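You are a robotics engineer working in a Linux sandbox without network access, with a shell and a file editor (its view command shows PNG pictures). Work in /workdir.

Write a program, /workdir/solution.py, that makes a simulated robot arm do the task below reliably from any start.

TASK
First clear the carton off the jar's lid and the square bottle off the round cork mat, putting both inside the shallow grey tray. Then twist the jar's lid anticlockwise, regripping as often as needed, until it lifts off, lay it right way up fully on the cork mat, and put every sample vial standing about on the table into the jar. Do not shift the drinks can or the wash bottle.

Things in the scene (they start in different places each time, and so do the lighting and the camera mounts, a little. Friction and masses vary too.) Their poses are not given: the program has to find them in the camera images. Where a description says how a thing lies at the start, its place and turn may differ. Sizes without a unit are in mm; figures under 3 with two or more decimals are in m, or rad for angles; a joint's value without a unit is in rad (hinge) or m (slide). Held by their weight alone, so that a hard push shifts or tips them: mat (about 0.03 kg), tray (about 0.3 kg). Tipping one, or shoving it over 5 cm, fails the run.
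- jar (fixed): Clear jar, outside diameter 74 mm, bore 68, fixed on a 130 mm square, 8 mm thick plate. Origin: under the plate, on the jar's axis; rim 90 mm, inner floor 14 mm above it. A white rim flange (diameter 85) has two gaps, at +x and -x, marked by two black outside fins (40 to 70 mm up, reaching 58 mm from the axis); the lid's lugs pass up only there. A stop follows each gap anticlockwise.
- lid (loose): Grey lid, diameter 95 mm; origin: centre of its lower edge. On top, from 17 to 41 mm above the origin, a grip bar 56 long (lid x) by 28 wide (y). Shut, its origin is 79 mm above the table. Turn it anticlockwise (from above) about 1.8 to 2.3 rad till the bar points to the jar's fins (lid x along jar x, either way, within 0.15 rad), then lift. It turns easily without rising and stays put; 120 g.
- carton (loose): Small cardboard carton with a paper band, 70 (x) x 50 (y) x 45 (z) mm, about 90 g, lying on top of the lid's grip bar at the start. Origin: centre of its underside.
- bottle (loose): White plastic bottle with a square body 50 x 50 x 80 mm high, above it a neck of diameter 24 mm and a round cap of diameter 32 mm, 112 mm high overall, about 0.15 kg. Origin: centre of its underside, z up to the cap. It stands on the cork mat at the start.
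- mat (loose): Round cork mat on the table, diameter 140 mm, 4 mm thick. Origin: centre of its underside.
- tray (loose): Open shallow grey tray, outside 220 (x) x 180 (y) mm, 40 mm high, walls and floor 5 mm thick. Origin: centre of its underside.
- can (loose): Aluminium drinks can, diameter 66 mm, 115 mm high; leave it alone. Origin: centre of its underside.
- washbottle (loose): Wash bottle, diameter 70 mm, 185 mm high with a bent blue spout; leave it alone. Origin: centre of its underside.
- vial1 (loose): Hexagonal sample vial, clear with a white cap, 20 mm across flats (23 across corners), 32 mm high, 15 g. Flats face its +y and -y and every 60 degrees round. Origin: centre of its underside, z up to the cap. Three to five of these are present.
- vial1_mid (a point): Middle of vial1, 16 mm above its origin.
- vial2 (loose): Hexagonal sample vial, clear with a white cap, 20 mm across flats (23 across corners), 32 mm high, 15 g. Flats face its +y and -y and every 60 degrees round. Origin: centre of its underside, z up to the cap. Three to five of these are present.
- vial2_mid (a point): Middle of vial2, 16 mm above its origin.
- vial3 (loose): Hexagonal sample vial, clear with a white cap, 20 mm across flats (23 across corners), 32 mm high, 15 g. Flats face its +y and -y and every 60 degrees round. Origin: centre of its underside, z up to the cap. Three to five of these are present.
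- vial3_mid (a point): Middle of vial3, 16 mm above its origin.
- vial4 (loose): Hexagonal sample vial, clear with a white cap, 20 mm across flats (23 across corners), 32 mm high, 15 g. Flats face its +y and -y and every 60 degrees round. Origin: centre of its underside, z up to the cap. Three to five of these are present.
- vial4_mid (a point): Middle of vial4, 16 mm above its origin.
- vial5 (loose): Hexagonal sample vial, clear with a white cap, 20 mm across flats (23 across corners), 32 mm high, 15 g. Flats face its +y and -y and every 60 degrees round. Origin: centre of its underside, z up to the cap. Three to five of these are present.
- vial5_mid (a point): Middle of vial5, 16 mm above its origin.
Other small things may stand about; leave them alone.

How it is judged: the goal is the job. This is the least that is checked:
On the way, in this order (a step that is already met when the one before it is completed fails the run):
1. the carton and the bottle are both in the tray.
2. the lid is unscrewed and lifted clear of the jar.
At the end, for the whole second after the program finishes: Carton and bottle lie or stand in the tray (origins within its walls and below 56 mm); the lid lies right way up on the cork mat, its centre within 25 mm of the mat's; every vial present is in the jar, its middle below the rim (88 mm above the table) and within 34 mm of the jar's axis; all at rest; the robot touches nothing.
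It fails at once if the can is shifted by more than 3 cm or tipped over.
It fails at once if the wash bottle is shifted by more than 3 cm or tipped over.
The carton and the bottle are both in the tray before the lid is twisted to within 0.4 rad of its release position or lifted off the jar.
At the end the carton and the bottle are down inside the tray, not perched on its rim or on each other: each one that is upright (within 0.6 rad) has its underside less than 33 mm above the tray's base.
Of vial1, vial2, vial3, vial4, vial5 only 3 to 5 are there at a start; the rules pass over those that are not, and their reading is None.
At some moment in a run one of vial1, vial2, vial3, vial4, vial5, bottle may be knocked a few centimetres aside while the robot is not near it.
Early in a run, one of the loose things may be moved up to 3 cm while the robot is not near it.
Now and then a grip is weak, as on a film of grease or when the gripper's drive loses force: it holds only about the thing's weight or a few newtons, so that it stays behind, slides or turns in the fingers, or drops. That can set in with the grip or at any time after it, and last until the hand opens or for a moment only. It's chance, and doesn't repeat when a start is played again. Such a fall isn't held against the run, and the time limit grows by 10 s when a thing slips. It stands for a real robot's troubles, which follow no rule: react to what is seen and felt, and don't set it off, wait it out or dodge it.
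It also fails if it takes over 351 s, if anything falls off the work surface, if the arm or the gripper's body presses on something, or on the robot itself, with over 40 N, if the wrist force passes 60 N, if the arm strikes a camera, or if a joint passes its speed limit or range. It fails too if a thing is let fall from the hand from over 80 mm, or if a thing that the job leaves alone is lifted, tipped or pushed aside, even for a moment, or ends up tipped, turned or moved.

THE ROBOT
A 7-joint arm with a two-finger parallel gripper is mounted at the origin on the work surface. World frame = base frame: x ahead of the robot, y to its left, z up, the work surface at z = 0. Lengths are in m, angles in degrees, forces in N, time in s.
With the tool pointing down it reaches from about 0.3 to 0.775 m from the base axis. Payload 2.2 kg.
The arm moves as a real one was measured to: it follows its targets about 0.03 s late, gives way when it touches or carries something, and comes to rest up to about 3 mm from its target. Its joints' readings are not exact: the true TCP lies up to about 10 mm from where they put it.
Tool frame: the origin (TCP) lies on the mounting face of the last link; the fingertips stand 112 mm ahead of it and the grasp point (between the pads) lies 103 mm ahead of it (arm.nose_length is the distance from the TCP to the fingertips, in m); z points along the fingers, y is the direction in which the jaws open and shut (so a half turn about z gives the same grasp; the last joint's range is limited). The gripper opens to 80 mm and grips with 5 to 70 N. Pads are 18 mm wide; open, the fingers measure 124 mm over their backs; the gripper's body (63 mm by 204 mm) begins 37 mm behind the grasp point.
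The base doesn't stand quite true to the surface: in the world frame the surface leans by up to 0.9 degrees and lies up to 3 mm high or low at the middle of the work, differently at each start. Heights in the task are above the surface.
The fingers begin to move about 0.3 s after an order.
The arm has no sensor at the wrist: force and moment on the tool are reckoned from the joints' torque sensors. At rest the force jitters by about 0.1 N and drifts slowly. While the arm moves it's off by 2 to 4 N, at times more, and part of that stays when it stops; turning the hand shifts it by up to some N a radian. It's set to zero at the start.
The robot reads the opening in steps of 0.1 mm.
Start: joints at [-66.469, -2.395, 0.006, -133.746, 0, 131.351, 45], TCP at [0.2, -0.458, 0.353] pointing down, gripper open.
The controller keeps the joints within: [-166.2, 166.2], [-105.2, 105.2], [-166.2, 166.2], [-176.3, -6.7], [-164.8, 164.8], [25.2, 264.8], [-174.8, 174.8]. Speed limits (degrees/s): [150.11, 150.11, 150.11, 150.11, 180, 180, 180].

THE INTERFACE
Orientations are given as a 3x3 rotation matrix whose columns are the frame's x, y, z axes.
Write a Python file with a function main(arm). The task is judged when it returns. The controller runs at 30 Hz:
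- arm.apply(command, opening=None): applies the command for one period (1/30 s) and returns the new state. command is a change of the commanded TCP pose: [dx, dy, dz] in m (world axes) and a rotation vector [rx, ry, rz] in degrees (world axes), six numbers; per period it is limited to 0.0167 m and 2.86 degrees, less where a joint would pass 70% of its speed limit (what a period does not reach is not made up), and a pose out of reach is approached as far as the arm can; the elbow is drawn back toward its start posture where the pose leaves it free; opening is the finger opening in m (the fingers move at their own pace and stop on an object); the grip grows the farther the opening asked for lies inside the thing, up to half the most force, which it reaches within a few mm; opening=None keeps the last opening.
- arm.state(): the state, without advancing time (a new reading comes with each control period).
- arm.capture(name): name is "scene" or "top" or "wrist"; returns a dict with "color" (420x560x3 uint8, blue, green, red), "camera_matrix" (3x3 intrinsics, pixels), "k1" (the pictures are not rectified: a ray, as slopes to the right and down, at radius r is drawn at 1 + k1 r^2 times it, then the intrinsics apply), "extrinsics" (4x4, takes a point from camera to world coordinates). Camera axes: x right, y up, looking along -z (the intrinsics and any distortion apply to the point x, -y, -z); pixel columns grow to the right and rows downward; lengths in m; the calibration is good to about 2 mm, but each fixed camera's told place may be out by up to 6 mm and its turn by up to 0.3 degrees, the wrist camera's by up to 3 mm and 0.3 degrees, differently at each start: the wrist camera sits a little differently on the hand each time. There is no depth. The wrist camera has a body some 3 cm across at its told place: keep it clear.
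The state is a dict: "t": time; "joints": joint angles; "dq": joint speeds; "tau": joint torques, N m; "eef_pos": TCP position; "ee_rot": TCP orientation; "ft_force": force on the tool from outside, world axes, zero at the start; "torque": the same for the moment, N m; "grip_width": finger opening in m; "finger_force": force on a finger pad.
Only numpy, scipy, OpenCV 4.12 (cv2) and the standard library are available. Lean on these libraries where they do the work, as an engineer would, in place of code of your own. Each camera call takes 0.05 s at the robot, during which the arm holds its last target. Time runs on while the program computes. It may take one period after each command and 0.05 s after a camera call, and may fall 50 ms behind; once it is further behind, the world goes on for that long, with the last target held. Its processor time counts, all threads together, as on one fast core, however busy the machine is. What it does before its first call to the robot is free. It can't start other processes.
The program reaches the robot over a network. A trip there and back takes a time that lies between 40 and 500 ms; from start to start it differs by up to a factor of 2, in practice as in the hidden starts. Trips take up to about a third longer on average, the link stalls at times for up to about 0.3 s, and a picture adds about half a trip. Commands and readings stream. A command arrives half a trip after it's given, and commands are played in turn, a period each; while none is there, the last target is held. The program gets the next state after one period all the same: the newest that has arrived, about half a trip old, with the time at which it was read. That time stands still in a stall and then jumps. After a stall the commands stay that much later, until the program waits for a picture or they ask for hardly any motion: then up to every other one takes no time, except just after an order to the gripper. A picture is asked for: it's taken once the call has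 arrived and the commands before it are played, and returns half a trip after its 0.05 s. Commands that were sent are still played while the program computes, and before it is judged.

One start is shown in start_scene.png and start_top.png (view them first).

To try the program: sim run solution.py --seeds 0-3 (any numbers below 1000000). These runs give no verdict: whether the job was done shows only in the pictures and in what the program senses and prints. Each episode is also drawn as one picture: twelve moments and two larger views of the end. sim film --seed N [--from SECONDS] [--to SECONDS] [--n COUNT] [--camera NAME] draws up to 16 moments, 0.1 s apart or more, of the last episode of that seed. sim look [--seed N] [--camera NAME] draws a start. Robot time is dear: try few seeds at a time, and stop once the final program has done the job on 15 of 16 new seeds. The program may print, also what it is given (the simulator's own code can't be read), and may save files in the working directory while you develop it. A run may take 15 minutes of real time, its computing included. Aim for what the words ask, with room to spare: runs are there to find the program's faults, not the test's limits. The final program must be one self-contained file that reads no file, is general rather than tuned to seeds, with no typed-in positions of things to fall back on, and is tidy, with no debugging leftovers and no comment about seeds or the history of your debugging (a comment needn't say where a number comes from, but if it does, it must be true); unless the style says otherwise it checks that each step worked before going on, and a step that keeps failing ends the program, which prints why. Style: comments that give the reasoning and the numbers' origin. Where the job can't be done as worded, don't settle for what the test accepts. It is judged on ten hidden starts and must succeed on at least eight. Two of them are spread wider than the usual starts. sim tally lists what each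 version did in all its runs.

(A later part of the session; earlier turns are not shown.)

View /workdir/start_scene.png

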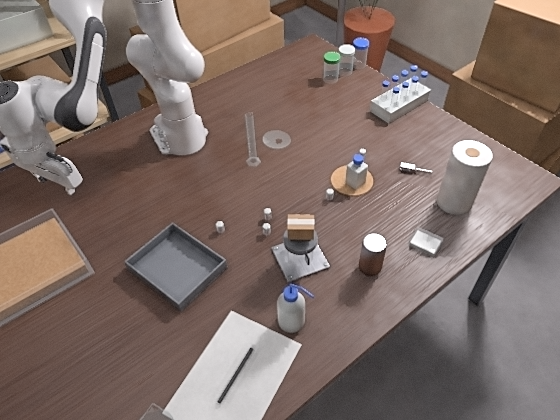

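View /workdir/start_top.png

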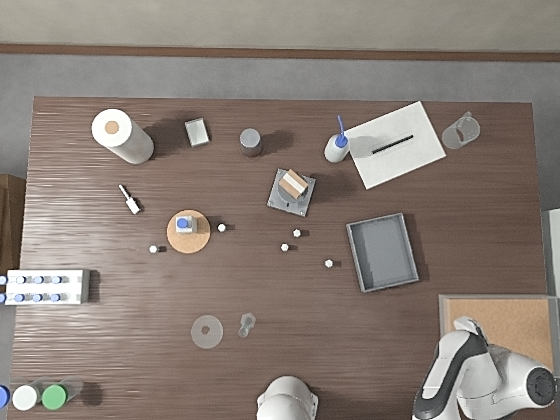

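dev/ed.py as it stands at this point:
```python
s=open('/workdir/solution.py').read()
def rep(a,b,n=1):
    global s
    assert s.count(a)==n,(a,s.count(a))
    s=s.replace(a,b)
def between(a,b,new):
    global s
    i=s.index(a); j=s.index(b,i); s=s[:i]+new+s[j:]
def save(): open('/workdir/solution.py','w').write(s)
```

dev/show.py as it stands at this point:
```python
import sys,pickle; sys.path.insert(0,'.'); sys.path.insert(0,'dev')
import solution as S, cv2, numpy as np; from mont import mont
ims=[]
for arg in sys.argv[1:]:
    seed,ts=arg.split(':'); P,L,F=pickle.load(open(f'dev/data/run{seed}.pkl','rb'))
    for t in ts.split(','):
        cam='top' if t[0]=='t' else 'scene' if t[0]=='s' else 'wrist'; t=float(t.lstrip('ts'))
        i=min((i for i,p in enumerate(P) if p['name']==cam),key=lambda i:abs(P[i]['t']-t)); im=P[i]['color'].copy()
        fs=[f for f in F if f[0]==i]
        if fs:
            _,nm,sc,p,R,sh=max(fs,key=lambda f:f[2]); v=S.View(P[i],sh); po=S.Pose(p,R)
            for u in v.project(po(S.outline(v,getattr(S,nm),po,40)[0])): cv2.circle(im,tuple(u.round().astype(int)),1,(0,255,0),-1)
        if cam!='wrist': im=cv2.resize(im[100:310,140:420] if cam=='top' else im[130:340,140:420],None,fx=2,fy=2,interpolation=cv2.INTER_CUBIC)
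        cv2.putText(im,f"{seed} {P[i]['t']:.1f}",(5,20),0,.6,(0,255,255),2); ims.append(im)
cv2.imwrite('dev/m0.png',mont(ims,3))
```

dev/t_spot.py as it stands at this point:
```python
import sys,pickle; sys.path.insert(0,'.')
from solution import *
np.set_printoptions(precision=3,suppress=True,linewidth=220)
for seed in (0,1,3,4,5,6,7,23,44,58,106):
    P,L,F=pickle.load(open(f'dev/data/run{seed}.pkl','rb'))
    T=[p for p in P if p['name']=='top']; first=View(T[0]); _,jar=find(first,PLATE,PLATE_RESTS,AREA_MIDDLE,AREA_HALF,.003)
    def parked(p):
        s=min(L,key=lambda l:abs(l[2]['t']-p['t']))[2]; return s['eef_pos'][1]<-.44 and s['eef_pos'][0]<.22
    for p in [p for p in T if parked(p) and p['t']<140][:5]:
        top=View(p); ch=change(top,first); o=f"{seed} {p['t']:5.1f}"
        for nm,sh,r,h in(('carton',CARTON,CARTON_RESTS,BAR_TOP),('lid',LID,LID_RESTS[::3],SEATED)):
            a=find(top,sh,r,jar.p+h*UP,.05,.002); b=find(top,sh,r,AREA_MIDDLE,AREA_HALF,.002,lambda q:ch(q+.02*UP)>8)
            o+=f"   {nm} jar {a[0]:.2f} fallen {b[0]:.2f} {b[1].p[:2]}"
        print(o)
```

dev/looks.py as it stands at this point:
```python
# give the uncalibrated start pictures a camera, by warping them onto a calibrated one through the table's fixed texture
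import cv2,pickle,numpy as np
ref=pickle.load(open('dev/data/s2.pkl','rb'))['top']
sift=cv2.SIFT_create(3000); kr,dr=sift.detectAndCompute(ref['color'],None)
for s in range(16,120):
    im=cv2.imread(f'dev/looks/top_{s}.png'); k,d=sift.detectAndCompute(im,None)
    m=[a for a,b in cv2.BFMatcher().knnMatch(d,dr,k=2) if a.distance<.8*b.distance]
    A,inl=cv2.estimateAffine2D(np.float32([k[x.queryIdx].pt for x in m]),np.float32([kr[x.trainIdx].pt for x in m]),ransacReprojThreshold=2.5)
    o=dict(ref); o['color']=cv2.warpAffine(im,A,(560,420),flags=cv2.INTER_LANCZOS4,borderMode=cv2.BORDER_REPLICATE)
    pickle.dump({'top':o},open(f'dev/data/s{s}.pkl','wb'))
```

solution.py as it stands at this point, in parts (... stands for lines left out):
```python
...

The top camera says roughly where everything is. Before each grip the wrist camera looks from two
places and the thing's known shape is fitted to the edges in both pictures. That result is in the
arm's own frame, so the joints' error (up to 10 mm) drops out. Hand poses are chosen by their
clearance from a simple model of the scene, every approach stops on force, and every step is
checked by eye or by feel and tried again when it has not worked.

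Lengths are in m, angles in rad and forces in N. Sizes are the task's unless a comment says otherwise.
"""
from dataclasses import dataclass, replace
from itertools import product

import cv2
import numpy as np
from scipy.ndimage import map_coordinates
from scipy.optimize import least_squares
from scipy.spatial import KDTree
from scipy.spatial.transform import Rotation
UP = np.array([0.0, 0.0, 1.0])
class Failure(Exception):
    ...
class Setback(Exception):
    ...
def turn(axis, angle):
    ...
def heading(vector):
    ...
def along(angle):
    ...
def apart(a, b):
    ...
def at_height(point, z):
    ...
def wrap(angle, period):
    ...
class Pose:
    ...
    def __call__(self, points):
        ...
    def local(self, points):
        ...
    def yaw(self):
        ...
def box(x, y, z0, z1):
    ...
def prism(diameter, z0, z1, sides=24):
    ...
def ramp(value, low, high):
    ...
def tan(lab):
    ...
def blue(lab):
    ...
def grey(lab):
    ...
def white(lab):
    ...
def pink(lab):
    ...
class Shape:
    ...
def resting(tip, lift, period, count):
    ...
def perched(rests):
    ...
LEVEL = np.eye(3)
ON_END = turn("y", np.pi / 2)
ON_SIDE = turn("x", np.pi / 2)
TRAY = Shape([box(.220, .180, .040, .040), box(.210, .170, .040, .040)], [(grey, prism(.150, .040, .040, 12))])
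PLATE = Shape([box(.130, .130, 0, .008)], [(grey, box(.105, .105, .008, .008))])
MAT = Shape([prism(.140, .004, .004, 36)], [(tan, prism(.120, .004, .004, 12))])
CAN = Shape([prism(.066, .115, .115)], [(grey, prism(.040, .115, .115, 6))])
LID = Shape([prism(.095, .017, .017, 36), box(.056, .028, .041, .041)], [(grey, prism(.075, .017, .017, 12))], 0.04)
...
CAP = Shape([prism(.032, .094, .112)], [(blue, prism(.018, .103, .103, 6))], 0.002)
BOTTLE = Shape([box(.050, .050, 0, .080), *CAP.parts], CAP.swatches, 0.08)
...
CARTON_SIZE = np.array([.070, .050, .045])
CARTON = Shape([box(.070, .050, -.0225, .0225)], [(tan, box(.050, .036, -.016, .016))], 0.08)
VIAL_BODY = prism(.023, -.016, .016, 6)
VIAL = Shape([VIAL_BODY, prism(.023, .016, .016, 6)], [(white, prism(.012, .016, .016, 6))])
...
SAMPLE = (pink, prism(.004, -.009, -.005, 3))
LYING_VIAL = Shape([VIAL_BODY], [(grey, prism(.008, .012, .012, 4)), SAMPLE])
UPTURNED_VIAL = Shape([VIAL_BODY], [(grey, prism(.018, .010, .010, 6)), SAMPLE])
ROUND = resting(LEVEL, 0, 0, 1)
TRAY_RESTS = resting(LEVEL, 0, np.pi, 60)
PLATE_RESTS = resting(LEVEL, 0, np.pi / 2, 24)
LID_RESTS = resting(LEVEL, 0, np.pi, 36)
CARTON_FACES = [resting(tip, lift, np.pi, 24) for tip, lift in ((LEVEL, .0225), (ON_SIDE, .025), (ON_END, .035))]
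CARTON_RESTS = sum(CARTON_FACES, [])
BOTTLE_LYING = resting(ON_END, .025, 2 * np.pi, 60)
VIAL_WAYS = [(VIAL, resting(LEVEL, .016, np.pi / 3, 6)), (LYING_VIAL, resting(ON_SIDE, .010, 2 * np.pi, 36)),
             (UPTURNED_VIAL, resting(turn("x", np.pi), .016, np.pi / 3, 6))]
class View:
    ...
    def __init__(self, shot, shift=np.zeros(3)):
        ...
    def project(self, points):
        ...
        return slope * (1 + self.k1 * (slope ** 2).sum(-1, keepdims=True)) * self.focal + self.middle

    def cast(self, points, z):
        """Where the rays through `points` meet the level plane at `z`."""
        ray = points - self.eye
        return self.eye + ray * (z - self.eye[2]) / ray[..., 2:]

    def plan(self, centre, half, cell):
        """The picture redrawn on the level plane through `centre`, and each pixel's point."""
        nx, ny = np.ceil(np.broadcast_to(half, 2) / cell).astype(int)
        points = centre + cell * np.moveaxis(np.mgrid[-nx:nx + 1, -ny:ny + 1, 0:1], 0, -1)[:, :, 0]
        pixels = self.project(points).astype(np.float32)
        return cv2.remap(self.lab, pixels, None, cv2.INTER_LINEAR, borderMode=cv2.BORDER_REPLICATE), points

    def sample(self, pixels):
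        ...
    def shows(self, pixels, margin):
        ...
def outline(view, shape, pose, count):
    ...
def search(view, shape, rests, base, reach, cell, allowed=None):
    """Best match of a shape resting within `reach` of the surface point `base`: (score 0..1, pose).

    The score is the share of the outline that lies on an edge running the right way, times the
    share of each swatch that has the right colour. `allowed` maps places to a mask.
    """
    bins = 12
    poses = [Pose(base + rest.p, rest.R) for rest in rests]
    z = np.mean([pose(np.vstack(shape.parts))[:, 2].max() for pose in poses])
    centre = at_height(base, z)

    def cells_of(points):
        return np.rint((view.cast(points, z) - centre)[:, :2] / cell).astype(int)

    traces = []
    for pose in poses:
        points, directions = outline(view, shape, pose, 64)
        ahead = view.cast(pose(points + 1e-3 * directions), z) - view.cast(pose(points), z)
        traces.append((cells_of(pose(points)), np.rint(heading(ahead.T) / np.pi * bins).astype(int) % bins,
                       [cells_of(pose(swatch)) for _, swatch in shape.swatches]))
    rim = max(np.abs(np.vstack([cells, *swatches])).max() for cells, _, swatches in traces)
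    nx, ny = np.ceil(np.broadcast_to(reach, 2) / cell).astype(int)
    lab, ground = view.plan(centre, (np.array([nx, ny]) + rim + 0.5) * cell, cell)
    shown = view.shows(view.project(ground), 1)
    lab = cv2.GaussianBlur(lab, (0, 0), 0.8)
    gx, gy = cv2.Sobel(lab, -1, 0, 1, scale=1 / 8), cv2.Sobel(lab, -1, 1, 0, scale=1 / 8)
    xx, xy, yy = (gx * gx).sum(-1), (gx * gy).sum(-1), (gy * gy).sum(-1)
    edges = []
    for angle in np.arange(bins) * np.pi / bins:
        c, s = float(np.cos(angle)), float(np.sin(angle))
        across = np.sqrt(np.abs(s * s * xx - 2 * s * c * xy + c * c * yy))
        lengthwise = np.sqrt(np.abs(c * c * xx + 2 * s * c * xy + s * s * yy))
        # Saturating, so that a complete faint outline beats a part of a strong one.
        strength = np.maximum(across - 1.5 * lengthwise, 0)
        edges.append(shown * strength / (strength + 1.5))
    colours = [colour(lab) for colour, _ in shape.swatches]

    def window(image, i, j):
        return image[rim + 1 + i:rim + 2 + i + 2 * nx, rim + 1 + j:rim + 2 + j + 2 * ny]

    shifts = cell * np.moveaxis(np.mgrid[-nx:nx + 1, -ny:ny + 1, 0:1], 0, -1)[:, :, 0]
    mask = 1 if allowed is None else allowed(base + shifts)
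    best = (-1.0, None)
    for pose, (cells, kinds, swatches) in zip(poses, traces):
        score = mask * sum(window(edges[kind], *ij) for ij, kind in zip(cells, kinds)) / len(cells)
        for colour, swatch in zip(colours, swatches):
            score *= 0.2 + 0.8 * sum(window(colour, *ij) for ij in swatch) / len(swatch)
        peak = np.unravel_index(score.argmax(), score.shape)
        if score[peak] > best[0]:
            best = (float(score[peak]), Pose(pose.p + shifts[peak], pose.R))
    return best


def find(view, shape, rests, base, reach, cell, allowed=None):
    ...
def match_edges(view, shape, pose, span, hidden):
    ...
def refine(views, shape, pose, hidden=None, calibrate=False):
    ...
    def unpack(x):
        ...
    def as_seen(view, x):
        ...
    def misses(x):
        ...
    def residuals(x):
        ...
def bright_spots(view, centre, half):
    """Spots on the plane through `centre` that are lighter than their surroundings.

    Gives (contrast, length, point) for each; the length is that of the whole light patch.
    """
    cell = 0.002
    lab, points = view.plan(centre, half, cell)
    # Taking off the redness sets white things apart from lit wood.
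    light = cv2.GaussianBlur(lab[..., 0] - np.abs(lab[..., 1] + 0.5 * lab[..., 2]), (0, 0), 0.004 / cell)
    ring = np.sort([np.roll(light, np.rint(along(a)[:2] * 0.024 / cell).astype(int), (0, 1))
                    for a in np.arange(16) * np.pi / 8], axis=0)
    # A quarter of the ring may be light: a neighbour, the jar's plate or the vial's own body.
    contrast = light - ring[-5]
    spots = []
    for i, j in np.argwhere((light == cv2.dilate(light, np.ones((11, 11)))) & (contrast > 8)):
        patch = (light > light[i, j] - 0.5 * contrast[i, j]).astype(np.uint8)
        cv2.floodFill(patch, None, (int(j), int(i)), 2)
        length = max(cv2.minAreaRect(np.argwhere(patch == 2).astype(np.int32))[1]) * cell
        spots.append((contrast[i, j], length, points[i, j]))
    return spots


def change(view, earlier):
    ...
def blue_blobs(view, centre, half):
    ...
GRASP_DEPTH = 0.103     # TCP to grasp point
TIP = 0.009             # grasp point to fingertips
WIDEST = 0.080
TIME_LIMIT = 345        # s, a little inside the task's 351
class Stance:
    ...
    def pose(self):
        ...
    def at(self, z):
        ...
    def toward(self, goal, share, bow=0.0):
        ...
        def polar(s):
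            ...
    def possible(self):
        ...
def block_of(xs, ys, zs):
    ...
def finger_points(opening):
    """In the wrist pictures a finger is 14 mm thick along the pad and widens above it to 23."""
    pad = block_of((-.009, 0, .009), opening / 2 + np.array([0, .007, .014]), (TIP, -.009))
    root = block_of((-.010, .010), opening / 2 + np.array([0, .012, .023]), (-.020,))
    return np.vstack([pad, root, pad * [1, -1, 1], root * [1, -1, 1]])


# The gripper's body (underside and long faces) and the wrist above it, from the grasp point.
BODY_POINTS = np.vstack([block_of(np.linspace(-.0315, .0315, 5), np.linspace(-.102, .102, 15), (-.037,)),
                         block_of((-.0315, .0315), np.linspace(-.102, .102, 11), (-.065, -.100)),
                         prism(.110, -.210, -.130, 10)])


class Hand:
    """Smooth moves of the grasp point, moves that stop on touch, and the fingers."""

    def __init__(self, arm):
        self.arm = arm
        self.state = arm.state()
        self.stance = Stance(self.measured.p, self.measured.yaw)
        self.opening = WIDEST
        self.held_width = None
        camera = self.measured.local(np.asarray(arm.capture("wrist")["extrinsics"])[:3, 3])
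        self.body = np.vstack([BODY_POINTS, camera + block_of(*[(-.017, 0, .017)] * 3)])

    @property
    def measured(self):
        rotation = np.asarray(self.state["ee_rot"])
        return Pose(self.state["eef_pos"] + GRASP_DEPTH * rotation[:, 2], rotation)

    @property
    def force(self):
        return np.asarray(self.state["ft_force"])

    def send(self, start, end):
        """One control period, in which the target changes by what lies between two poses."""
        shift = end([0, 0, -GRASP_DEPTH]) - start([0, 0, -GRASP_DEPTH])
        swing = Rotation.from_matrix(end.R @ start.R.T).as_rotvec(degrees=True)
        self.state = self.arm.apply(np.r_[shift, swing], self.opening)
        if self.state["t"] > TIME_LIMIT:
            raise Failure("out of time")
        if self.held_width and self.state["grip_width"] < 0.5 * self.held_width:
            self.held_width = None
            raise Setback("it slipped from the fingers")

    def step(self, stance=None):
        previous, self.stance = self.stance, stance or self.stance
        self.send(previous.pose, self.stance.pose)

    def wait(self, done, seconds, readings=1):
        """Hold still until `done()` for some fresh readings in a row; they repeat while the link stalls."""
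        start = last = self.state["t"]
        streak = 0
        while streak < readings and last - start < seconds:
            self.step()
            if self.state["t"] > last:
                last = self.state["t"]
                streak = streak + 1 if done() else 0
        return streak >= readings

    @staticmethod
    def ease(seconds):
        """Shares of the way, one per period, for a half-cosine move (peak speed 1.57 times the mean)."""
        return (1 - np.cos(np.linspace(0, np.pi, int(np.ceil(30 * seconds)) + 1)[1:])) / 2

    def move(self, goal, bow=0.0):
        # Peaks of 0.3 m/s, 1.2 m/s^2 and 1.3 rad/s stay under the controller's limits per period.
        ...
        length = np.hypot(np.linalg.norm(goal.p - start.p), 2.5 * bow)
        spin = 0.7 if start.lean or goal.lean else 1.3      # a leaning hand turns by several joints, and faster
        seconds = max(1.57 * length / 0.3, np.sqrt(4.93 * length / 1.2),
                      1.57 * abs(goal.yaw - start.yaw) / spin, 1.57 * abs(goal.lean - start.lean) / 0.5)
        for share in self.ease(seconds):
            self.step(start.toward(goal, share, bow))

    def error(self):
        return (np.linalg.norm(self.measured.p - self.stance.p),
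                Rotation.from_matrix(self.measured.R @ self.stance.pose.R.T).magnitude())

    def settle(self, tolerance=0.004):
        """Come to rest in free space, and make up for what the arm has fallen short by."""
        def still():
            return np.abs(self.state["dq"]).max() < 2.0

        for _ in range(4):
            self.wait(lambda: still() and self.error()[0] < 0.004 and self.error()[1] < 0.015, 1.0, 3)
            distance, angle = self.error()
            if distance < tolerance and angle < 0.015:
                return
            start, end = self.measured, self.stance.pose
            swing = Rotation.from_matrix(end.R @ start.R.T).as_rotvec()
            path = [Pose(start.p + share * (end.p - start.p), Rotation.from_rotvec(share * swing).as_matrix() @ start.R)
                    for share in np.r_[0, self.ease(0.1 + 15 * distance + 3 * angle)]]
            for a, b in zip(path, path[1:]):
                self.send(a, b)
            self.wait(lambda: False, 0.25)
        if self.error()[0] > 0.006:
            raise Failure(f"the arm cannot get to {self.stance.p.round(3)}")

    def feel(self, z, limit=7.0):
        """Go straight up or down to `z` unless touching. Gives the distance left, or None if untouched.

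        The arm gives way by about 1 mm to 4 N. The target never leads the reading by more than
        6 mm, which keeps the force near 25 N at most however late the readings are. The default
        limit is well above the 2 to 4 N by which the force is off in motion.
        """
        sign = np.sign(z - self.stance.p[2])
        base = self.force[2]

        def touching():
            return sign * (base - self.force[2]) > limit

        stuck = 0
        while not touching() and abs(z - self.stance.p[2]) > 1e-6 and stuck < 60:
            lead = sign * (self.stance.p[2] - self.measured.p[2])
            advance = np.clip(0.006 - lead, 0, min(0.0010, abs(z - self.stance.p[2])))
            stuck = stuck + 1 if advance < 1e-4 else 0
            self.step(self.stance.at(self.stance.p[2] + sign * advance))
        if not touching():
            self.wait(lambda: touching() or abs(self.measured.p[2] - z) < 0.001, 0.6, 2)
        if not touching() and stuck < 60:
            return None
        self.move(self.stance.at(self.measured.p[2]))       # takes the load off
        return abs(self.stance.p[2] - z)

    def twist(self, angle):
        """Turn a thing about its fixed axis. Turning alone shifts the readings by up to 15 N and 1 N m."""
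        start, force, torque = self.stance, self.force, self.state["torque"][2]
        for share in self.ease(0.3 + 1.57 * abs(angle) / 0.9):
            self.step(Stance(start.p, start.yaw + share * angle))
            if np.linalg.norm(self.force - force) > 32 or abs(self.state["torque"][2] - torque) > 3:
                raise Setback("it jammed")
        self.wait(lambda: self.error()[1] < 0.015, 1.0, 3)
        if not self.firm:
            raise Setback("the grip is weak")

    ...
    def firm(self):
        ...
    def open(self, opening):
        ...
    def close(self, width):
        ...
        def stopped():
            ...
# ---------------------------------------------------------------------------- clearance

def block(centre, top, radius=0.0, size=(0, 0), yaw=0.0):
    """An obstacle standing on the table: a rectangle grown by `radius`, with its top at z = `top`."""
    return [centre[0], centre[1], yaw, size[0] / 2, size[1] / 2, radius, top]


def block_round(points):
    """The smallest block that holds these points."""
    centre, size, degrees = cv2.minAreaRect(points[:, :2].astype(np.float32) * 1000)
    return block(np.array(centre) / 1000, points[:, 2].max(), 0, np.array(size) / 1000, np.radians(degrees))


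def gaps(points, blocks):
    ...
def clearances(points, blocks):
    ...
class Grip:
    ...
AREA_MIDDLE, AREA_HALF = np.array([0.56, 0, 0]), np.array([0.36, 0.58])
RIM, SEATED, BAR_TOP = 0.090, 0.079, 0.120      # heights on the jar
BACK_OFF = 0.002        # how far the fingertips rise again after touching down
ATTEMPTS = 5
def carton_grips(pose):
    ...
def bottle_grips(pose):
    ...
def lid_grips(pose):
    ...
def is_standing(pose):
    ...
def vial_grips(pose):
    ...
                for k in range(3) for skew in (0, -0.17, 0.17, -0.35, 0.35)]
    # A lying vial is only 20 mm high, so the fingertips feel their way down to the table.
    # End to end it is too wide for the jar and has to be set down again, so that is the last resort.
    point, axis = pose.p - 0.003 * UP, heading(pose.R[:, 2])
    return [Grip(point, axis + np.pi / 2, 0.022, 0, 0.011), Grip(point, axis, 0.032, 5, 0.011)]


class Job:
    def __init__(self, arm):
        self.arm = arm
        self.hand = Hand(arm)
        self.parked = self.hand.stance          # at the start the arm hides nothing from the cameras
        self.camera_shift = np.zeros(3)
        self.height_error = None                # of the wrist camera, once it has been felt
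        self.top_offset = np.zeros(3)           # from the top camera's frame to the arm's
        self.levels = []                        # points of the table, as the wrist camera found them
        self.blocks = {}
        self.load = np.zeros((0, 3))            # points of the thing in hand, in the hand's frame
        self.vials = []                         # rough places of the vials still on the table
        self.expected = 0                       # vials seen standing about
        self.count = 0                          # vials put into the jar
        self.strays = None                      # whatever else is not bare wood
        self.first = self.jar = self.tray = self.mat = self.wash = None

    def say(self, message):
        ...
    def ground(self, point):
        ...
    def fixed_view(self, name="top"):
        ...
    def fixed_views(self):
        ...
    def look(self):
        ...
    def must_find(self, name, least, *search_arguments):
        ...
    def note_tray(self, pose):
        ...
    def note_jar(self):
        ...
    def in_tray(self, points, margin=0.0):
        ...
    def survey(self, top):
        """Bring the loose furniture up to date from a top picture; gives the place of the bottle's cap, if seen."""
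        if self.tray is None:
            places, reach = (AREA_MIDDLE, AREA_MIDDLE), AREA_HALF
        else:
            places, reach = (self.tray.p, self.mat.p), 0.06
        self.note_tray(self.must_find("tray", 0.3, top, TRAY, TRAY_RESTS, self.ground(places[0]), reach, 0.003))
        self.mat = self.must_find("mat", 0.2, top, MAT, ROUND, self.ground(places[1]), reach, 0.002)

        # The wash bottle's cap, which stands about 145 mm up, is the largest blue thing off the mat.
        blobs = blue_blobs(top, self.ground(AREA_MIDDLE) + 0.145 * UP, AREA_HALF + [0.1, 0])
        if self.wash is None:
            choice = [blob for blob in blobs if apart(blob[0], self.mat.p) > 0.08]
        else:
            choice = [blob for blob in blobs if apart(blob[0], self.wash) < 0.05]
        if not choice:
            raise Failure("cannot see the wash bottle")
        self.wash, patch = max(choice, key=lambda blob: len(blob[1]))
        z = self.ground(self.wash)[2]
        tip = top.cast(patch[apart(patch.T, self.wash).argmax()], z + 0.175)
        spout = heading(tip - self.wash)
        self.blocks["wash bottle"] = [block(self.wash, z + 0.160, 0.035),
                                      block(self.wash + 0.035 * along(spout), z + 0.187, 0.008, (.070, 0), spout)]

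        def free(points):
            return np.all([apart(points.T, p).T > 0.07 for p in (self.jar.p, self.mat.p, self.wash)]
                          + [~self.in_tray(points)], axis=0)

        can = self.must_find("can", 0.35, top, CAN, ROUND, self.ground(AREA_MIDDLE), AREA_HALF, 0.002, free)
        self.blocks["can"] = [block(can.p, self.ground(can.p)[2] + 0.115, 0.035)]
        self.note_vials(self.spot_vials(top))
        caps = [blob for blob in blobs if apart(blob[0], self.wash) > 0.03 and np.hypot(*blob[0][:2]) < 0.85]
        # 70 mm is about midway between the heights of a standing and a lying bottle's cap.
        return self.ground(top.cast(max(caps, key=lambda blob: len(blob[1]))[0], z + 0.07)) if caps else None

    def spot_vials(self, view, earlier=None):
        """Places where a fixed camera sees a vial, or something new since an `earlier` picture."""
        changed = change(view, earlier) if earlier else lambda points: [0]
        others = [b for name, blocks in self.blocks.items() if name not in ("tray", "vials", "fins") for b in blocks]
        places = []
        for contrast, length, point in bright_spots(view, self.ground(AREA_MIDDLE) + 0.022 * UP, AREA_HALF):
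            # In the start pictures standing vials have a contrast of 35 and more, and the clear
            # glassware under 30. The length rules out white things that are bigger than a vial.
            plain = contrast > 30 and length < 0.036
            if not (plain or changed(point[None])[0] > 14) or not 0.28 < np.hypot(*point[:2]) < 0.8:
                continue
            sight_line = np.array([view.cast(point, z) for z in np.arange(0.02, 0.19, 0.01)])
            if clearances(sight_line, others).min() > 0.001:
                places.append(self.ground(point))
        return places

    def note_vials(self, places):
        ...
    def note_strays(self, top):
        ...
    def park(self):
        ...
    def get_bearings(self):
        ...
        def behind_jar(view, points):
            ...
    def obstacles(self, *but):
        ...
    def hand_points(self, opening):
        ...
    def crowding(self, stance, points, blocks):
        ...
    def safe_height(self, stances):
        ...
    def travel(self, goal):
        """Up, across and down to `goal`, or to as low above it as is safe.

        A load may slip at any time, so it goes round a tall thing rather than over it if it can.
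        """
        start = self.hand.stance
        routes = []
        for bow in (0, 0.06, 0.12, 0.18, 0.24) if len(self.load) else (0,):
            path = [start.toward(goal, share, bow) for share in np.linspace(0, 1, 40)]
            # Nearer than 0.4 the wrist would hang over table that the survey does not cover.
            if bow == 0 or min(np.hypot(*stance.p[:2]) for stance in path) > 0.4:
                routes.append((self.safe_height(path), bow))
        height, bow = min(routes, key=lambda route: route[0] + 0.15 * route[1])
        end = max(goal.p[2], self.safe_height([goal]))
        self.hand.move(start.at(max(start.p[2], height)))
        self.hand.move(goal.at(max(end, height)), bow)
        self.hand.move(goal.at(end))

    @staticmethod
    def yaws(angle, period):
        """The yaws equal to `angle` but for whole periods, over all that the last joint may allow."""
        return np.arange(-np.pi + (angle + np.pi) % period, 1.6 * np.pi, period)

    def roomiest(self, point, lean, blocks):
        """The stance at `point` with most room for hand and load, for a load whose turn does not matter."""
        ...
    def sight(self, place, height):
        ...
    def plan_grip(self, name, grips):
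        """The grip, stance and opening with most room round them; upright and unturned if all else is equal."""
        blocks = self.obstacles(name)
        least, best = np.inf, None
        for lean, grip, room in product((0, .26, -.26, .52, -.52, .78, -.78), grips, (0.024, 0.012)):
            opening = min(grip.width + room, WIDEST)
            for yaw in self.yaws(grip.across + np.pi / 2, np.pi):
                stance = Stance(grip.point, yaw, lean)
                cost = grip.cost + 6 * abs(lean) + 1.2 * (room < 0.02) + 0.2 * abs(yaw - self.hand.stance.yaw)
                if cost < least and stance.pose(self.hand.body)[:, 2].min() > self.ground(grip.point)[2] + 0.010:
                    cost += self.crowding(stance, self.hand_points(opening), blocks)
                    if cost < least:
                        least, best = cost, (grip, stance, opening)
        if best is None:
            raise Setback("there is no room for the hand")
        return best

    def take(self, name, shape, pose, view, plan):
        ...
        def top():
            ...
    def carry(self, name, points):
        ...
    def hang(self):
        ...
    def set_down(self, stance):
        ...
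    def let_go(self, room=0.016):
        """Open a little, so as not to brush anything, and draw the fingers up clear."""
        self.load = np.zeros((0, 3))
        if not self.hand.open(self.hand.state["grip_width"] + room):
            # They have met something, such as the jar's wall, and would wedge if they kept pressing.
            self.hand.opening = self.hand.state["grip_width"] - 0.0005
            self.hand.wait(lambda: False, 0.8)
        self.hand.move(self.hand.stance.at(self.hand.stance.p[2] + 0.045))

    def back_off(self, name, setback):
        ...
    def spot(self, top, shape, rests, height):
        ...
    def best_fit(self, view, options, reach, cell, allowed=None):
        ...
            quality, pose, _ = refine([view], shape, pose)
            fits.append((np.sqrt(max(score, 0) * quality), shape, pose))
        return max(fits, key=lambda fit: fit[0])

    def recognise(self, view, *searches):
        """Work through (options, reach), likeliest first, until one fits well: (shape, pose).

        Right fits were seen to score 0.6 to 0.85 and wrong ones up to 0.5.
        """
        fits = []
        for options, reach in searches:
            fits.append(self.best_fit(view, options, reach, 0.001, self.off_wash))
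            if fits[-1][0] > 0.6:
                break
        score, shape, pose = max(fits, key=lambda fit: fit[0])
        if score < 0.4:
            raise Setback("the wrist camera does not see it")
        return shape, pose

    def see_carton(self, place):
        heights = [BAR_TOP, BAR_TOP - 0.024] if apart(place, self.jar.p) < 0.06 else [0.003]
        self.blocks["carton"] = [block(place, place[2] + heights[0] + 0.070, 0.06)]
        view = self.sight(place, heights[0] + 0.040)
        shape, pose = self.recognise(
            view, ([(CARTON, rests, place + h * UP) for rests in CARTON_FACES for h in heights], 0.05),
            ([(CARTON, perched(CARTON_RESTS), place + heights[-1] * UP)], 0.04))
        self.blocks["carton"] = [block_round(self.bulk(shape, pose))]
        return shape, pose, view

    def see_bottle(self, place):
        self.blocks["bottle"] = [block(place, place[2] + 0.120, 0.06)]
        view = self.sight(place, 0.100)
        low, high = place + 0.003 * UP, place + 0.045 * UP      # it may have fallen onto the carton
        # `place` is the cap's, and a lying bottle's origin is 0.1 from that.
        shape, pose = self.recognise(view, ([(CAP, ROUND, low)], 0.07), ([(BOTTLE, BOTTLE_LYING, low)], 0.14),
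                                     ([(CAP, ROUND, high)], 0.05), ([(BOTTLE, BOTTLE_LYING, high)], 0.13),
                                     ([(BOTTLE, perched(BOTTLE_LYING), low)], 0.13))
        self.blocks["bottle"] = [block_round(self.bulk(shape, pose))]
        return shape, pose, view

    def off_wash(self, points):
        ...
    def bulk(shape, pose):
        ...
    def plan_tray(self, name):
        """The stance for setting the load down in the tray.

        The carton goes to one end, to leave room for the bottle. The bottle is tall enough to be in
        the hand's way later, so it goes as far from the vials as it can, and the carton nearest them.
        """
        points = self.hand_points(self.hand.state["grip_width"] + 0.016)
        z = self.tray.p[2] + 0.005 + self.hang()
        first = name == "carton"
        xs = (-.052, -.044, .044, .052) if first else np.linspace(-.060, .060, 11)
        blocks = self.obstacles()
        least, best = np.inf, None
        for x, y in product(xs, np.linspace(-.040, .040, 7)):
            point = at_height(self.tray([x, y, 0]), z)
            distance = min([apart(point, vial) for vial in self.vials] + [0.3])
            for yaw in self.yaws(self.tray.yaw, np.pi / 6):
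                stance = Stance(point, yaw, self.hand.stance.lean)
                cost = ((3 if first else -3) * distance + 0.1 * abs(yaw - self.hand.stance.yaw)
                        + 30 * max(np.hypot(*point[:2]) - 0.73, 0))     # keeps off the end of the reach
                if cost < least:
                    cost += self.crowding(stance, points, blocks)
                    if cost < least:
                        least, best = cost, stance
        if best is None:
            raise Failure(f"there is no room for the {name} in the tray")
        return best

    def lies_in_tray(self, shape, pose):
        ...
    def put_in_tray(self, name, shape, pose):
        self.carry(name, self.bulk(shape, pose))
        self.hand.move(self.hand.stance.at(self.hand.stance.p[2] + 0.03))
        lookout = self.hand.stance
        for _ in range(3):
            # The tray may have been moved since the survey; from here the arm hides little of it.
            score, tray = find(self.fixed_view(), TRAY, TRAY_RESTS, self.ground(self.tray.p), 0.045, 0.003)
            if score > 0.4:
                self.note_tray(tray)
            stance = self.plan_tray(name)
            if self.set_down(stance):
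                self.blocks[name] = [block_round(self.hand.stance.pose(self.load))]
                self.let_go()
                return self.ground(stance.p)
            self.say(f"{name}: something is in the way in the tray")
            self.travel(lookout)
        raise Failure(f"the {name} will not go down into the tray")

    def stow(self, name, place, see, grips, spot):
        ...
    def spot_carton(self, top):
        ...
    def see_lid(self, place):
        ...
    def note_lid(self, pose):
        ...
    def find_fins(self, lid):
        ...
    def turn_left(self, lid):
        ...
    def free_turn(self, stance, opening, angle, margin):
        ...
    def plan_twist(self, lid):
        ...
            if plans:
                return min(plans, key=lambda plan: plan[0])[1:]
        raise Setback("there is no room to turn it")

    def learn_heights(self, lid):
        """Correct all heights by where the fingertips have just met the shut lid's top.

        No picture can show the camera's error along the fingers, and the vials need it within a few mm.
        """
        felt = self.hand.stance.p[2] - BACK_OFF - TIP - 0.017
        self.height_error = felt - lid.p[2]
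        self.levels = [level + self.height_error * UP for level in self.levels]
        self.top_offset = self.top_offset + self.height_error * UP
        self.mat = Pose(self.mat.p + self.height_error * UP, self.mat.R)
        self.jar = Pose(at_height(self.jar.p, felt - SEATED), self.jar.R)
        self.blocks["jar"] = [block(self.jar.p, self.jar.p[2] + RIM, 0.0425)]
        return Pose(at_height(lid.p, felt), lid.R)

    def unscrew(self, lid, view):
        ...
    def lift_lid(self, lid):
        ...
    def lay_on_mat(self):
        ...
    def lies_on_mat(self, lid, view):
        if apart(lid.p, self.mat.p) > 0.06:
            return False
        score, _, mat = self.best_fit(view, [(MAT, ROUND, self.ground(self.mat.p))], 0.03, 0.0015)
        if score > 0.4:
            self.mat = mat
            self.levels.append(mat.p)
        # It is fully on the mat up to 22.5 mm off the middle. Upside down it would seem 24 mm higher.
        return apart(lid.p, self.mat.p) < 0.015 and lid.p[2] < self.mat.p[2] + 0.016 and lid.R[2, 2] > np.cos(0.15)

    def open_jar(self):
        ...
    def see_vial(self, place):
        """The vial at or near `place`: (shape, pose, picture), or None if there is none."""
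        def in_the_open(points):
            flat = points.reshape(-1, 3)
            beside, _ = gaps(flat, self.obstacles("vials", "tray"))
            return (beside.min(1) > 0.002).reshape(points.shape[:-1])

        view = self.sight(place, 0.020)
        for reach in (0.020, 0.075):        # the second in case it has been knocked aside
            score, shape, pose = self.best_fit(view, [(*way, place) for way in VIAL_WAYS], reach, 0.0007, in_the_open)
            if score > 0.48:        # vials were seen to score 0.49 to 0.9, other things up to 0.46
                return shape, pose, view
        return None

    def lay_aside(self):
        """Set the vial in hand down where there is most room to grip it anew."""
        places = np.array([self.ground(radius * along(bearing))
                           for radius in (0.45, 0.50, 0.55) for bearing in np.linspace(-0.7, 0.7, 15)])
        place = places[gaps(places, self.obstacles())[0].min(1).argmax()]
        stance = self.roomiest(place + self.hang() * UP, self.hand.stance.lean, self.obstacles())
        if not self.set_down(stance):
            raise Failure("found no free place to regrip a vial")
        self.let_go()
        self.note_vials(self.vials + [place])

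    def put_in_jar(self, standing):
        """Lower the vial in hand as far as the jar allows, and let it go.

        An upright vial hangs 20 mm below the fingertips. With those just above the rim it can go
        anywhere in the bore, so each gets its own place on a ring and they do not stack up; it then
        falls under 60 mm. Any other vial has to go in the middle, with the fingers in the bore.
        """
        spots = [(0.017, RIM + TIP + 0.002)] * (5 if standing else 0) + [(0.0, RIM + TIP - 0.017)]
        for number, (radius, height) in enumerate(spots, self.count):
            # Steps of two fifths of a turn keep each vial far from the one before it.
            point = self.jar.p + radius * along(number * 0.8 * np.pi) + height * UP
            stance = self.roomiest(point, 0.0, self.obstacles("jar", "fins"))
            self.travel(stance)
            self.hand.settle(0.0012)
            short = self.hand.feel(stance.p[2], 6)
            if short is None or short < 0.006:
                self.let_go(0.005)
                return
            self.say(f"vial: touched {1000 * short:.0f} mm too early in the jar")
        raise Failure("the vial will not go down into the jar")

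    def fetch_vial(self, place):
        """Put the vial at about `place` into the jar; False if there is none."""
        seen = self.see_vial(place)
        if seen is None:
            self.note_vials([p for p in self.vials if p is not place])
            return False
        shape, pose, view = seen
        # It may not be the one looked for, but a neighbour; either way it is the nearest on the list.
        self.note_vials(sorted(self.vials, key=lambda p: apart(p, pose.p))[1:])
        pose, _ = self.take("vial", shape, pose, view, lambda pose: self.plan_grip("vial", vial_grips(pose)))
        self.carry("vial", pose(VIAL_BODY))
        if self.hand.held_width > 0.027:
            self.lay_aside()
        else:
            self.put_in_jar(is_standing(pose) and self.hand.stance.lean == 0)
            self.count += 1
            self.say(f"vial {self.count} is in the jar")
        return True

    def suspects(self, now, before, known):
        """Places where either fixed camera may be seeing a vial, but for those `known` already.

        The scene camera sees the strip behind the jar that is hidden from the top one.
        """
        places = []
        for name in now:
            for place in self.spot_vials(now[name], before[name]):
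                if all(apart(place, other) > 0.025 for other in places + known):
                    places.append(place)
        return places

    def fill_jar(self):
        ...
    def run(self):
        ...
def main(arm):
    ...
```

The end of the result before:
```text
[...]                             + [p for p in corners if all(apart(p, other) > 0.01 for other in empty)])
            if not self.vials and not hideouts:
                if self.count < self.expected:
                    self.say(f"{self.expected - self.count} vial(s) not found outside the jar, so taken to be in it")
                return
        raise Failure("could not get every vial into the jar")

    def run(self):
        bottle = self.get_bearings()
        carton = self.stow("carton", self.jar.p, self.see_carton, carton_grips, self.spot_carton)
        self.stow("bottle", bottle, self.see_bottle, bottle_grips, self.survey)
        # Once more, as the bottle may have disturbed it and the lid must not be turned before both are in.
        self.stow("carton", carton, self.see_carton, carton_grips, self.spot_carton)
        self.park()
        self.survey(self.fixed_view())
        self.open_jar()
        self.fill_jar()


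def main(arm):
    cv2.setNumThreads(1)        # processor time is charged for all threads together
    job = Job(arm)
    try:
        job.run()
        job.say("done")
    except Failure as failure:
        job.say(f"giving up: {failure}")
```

```bash
cd /workdir; python3 - <<'E'
import sys,re; sys.path.insert(0,'dev')
import ed
from ed import *
ed.s=ed.s.replace("block_of(","lattice(").replace("block_round(","block_around(").replace("def plan(self, centre","def overhead(self, centre").replace("view.plan(","view.overhead(").replace("top.plan(","top.overhead(")
rep("Lengths are in m, angles in rad and forces in N. Sizes are the task's unless a comment says otherwise.",
    "Lengths are in m, angles in rad and forces in N. The sizes of the things and of the gripper are the\ntask's, unless a comment says that they were taken from pictures.")
rep('''            self.wait(lambda: still() and self.error()[0] < 0.004 and self.error()[1] < 0.015, 1.0, 3)
''','''            if not self.wait(lambda: still() and self.error()[0] < 0.004 and self.error()[1] < 0.015, 1.0, 3):
                # It may only be late. A picture is not taken until every command has been played.
                self.arm.capture("wrist")
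                self.wait(still, 1.0, 5)
''')
rep('''            path = [Pose(start.p + share * (end.p - start.p), Rotation.from_rotvec(share * swing).as_matrix() @ start.R)
                    for share in np.r_[0, self.ease(0.1 + 15 * distance + 3 * angle)]]
''','''            path = [Pose(start.p + k * (end.p - start.p), Rotation.from_rotvec(k * swing).as_matrix() @ start.R)
                    for k in np.r_[0, self.ease(0.1 + 15 * distance + 3 * angle)]]
''')
rep("            self.wait(lambda: False, 0.25)\n","            self.pause(0.35)\n")
rep("self.hand.wait(lambda: False, 0.8)","self.hand.pause(0.8)")
rep('''    @staticmethod
    def ease(''','''    def pause(self, seconds):
        self.wait(lambda: False, seconds)

    @staticmethod
    def ease(''')
rep("Turning alone shifts the readings by up to 15 N and 1 N m.","Turning alone was seen to shift the readings by 12 N and 1 N m.")
rep('''        stuck = 0
''','''        stuck = 0       # periods for which the arm has not followed; two seconds of it count as a touch
''')
rep("The arm gives way by about 1 mm to 4 N.","Pressed on the table, the arm gave way by 1 mm for every 4 N.\n       ") if False else None
rep('''        The arm gives way by about 1 mm to 4 N. The target never leads the reading by more than
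        6 mm, which keeps the force near 25 N at most however late the readings are. The default
        limit is well above the 2 to 4 N by which the force is off in motion.''','''        Pressed on the table, the arm gives way by 1 mm for every 4 N. The target never leads the
        reading by more than 6 mm, which keeps the force near 25 N at most however late the readings
        are. The default limit is well above the 2 to 4 N by which the force is off in motion.''')
rep("    def error(self):\n",'    def error(self):\n        """Distance and angle between the reading and the target."""\n')
rep('''        self.blocks["wash bottle"] = [''','''        # In the pictures the cap's top is at about 150 mm, and above it there is only the thin spout.
        self.blocks["wash bottle"] = [''')
between("            # In the start pictures standing vials","            if not (plain",'''            # In 120 top pictures standing vials had a contrast of 39 or more and a length near 20 mm;
            # a lying one shows about 29 mm. The limit on the length rules out bigger white things.
            plain = contrast > 30 and length < 0.033
''')
rep('''            sight_line = np.array(''','''            # A spot is part of a known thing if the ray to it passes through that thing.
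            sight_line = np.array(''')
rep("# Nearer than 0.4 the wrist would hang over table that the survey does not cover.","# It stays 0.4 from the base, clear of the things of unknown height that stand round it.")
rep("Right fits were seen to score 0.6 to 0.85 and wrong ones up to 0.5.","Right fits mostly score 0.6 to 0.85, and wrong ones were seen to reach 0.5.")
between('        heights = [BAR_TOP, BAR_TOP - 0.024] if','        self.blocks["carton"] = [block(place','''        # By the jar it may be on the bar, on the lid beside the bar, or down on the plate.
        heights = [BAR_TOP, BAR_TOP - 0.024, 0.008] if apart(place, self.jar.p) < 0.07 else [0.003]
''')
rep("([(CARTON, perched(CARTON_RESTS), place + heights[-1] * UP)], 0.04))","([(CARTON, perched(CARTON_RESTS), place + h * UP) for h in heights[-2:]], 0.04))")
rep("([(CAP, ROUND, low)], 0.07)","([(CAP, ROUND, low)], 0.12)")
rep("No picture can show the camera's error along the fingers, and the vials need it within a few mm.","Turning the hand does not show the camera's error along the fingers, and the vials need it.")
between("        for reach in (0.020, 0.075):","    def lay_aside",'''        # Unless it is plainly where expected, it may have been knocked aside. Standing and lying
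        # vials score about 0.8, upturned ones 0.5 to 0.7, and other things on the table up to 0.46.
        for reach, least in ((0.020, 0.65), (0.075, 0.48)):
            score, shape, pose = self.best_fit(view, [(*way, place) for way in VIAL_WAYS], reach, 0.0007, in_the_open)
            if score > least:
                return shape, pose, view
        return None

''')
rep("        self.note_vials(self.vials + [place])\n","")
rep('"""Lower the vial in hand as far as the jar allows, and let it go.','"""Lower the vial in hand as far as the jar allows and let it go; False if it will not go in.')
rep("        falls under 60 mm. Any other","        falls about 58 mm. Any other")
rep("(5 if standing else 0)","(3 if standing else 0)")
rep("""                self.let_go(0.005)
                return
""","""                self.let_go(0.005)
                return True
""")
rep('        raise Failure("the vial will not go down into the jar")\n','        return False\n')
between("        if self.hand.held_width > 0.027:","    def suspects",'''        if self.hand.held_width > 0.027 or not self.put_in_jar(is_standing(pose) and self.hand.stance.lean == 0):
            self.lay_aside()
            raise Setback("it does not go into the jar as it is held")
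        self.count += 1
        self.say(f"vial {self.count} is in the jar")
        return True

''')
rep("class Job:\n",'class Job:\n    """The steps of the task, and what is known of the scene."""\n\n')
rep("        self.blocks = {}\n","        self.blocks = {}                        # obstacles, by the name of the thing\n")
rep("        self.first = self.jar = self.tray = self.mat = self.wash = None\n","        self.first = None                       # the fixed cameras' pictures of the start\n        self.jar = self.tray = self.mat = None  # poses\n        self.wash = None                        # place of the wash bottle\n")
rep('"""Bring the loose furniture up to date from a top picture; gives the place of the bottle\'s cap, if seen."""','"""Update tray, mat, wash bottle, can and vials from a top picture. Gives the bottle\'s place, if seen."""')
rep("""        least, best = np.inf, None
        for lean, grip, room""","""        least, best = np.inf, None
        # Leans of up to 45 degrees take the gripper's body away from a tall neighbour such as the jar.
        for lean, grip, room""")
rep("""        lookout = self.hand.stance
""","""        lookout = self.hand.stance
""")
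save()
E
python3 -c "import solution"; awk 'length>120' solution.py
cat > dev/t_b.py <<'E'
import sys,pickle; sys.path.insert(0,'.')
from solution import *
np.set_printoptions(precision=3,suppress=True)
for seed in (2,3,44,7):
    P,L,F=pickle.load(open(f'dev/data/run{seed}.pkl','rb'))
    for p in P:
        if p['name']!='wrist': continue
        v=View(p,F[0][5]); b=np.array([.60,.51,.008])
        if v.eye[2]<.26 and v.shows(v.project(b),30):
            sc,sh,po=Job.best_fit(None,v,[(*w,b) for w in VIAL_WAYS],.04,.0007); print(seed,round(p['t']),round(sc,2),sh is VIAL,po.p)
for s in range(120):
    v=View(pickle.load(open(f'dev/data/s{s}.pkl','rb'))['top'])
    o=[(round(c),round(l*1e3),p[:2]) for c,l,p in bright_spots(v,AREA_MIDDLE+.022*UP,AREA_HALF) if c>27 and .023<l<.043 and .28<np.hypot(*p[:2])<.8]
    if o: print(s,o)
E
python3 dev/t_b.py
```

```text
2 112 0.43 True [0.59  0.488 0.026]
2 114 0.43 True [0.591 0.487 0.025]
3 54 0.48 False [0.62  0.496 0.018]
3 141 0.44 True [0.591 0.489 0.023]
3 145 0.35 True [0.589 0.497 0.019]
44 35 0.43 True [0.61  0.507 0.021]
44 94 0.37 True [0.611 0.502 0.02 ]
44 97 0.43 True [0.591 0.492 0.015]
7 38 0.4 True [0.597 0.492 0.025]
0 [(27, 24, array([0.704, 0.18 ]))]
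3 [(35, 28, array([0.636, 0.236]))]
9 [(29, 32, array([0.62 , 0.302]))]
10 [(28, 32, array([0.54 , 0.276]))]
11 [(35, 27, array([0.664, 0.25 ]))]
13 [(31, 38, array([0.718, 0.258]))]
16 [(30, 27, array([0.494, 0.258]))]
19 [(33, 24, array([0.626, 0.224]))]
25 [(30, 30, array([0.588, 0.384]))]
30 [(28, 42, array([ 0.746, -0.194]))]
39 [(31, 30, array([0.522, 0.344])), (29, 26, array([0.57, 0.34]))]
43 [(31, 24, array([0.654, 0.154]))]
46 [(27, 34, array([0.578, 0.33 ]))]
47 [(32, 30, array([0.518, 0.348]))]
49 [(34, 34, array([0.596, 0.362])), (32, 31, array([0.636, 0.336]))]
55 [(35, 38, array([0.608, 0.296]))]
56 [(32, 32, array([0.476, 0.348]))]
59 [(27, 35, array([0.548, 0.318]))]
64 [(38, 24, array([0.598, 0.3  ]))]
68 [(35, 24, array([0.594, 0.276]))]
69 [(29, 41, array([0.666, 0.27 ]))]
82 [(36, 24, array([0.476, 0.318]))]
88 [(30, 31, array([0.596, 0.278]))]
93 [(31, 35, array([0.574, 0.288])), (32, 29, array([0.618, 0.268]))]
94 [(31, 28, array([0.54, 0.33]))]
102 [(31, 26, array([0.484, 0.336]))]
105 [(30, 26, array([0.512, 0.37 ]))]
106 [(29, 24, array([0.572, 0.286]))]
107 [(31, 27, array([0.494, 0.298]))]
112 [(34, 27, array([0.634, 0.356]))]
113 [(32, 24, array([0.574, 0.194]))]
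114 [(38, 41, array([0.634, 0.342]))]
115 [(36, 37, array([0.608, 0.322]))]
```

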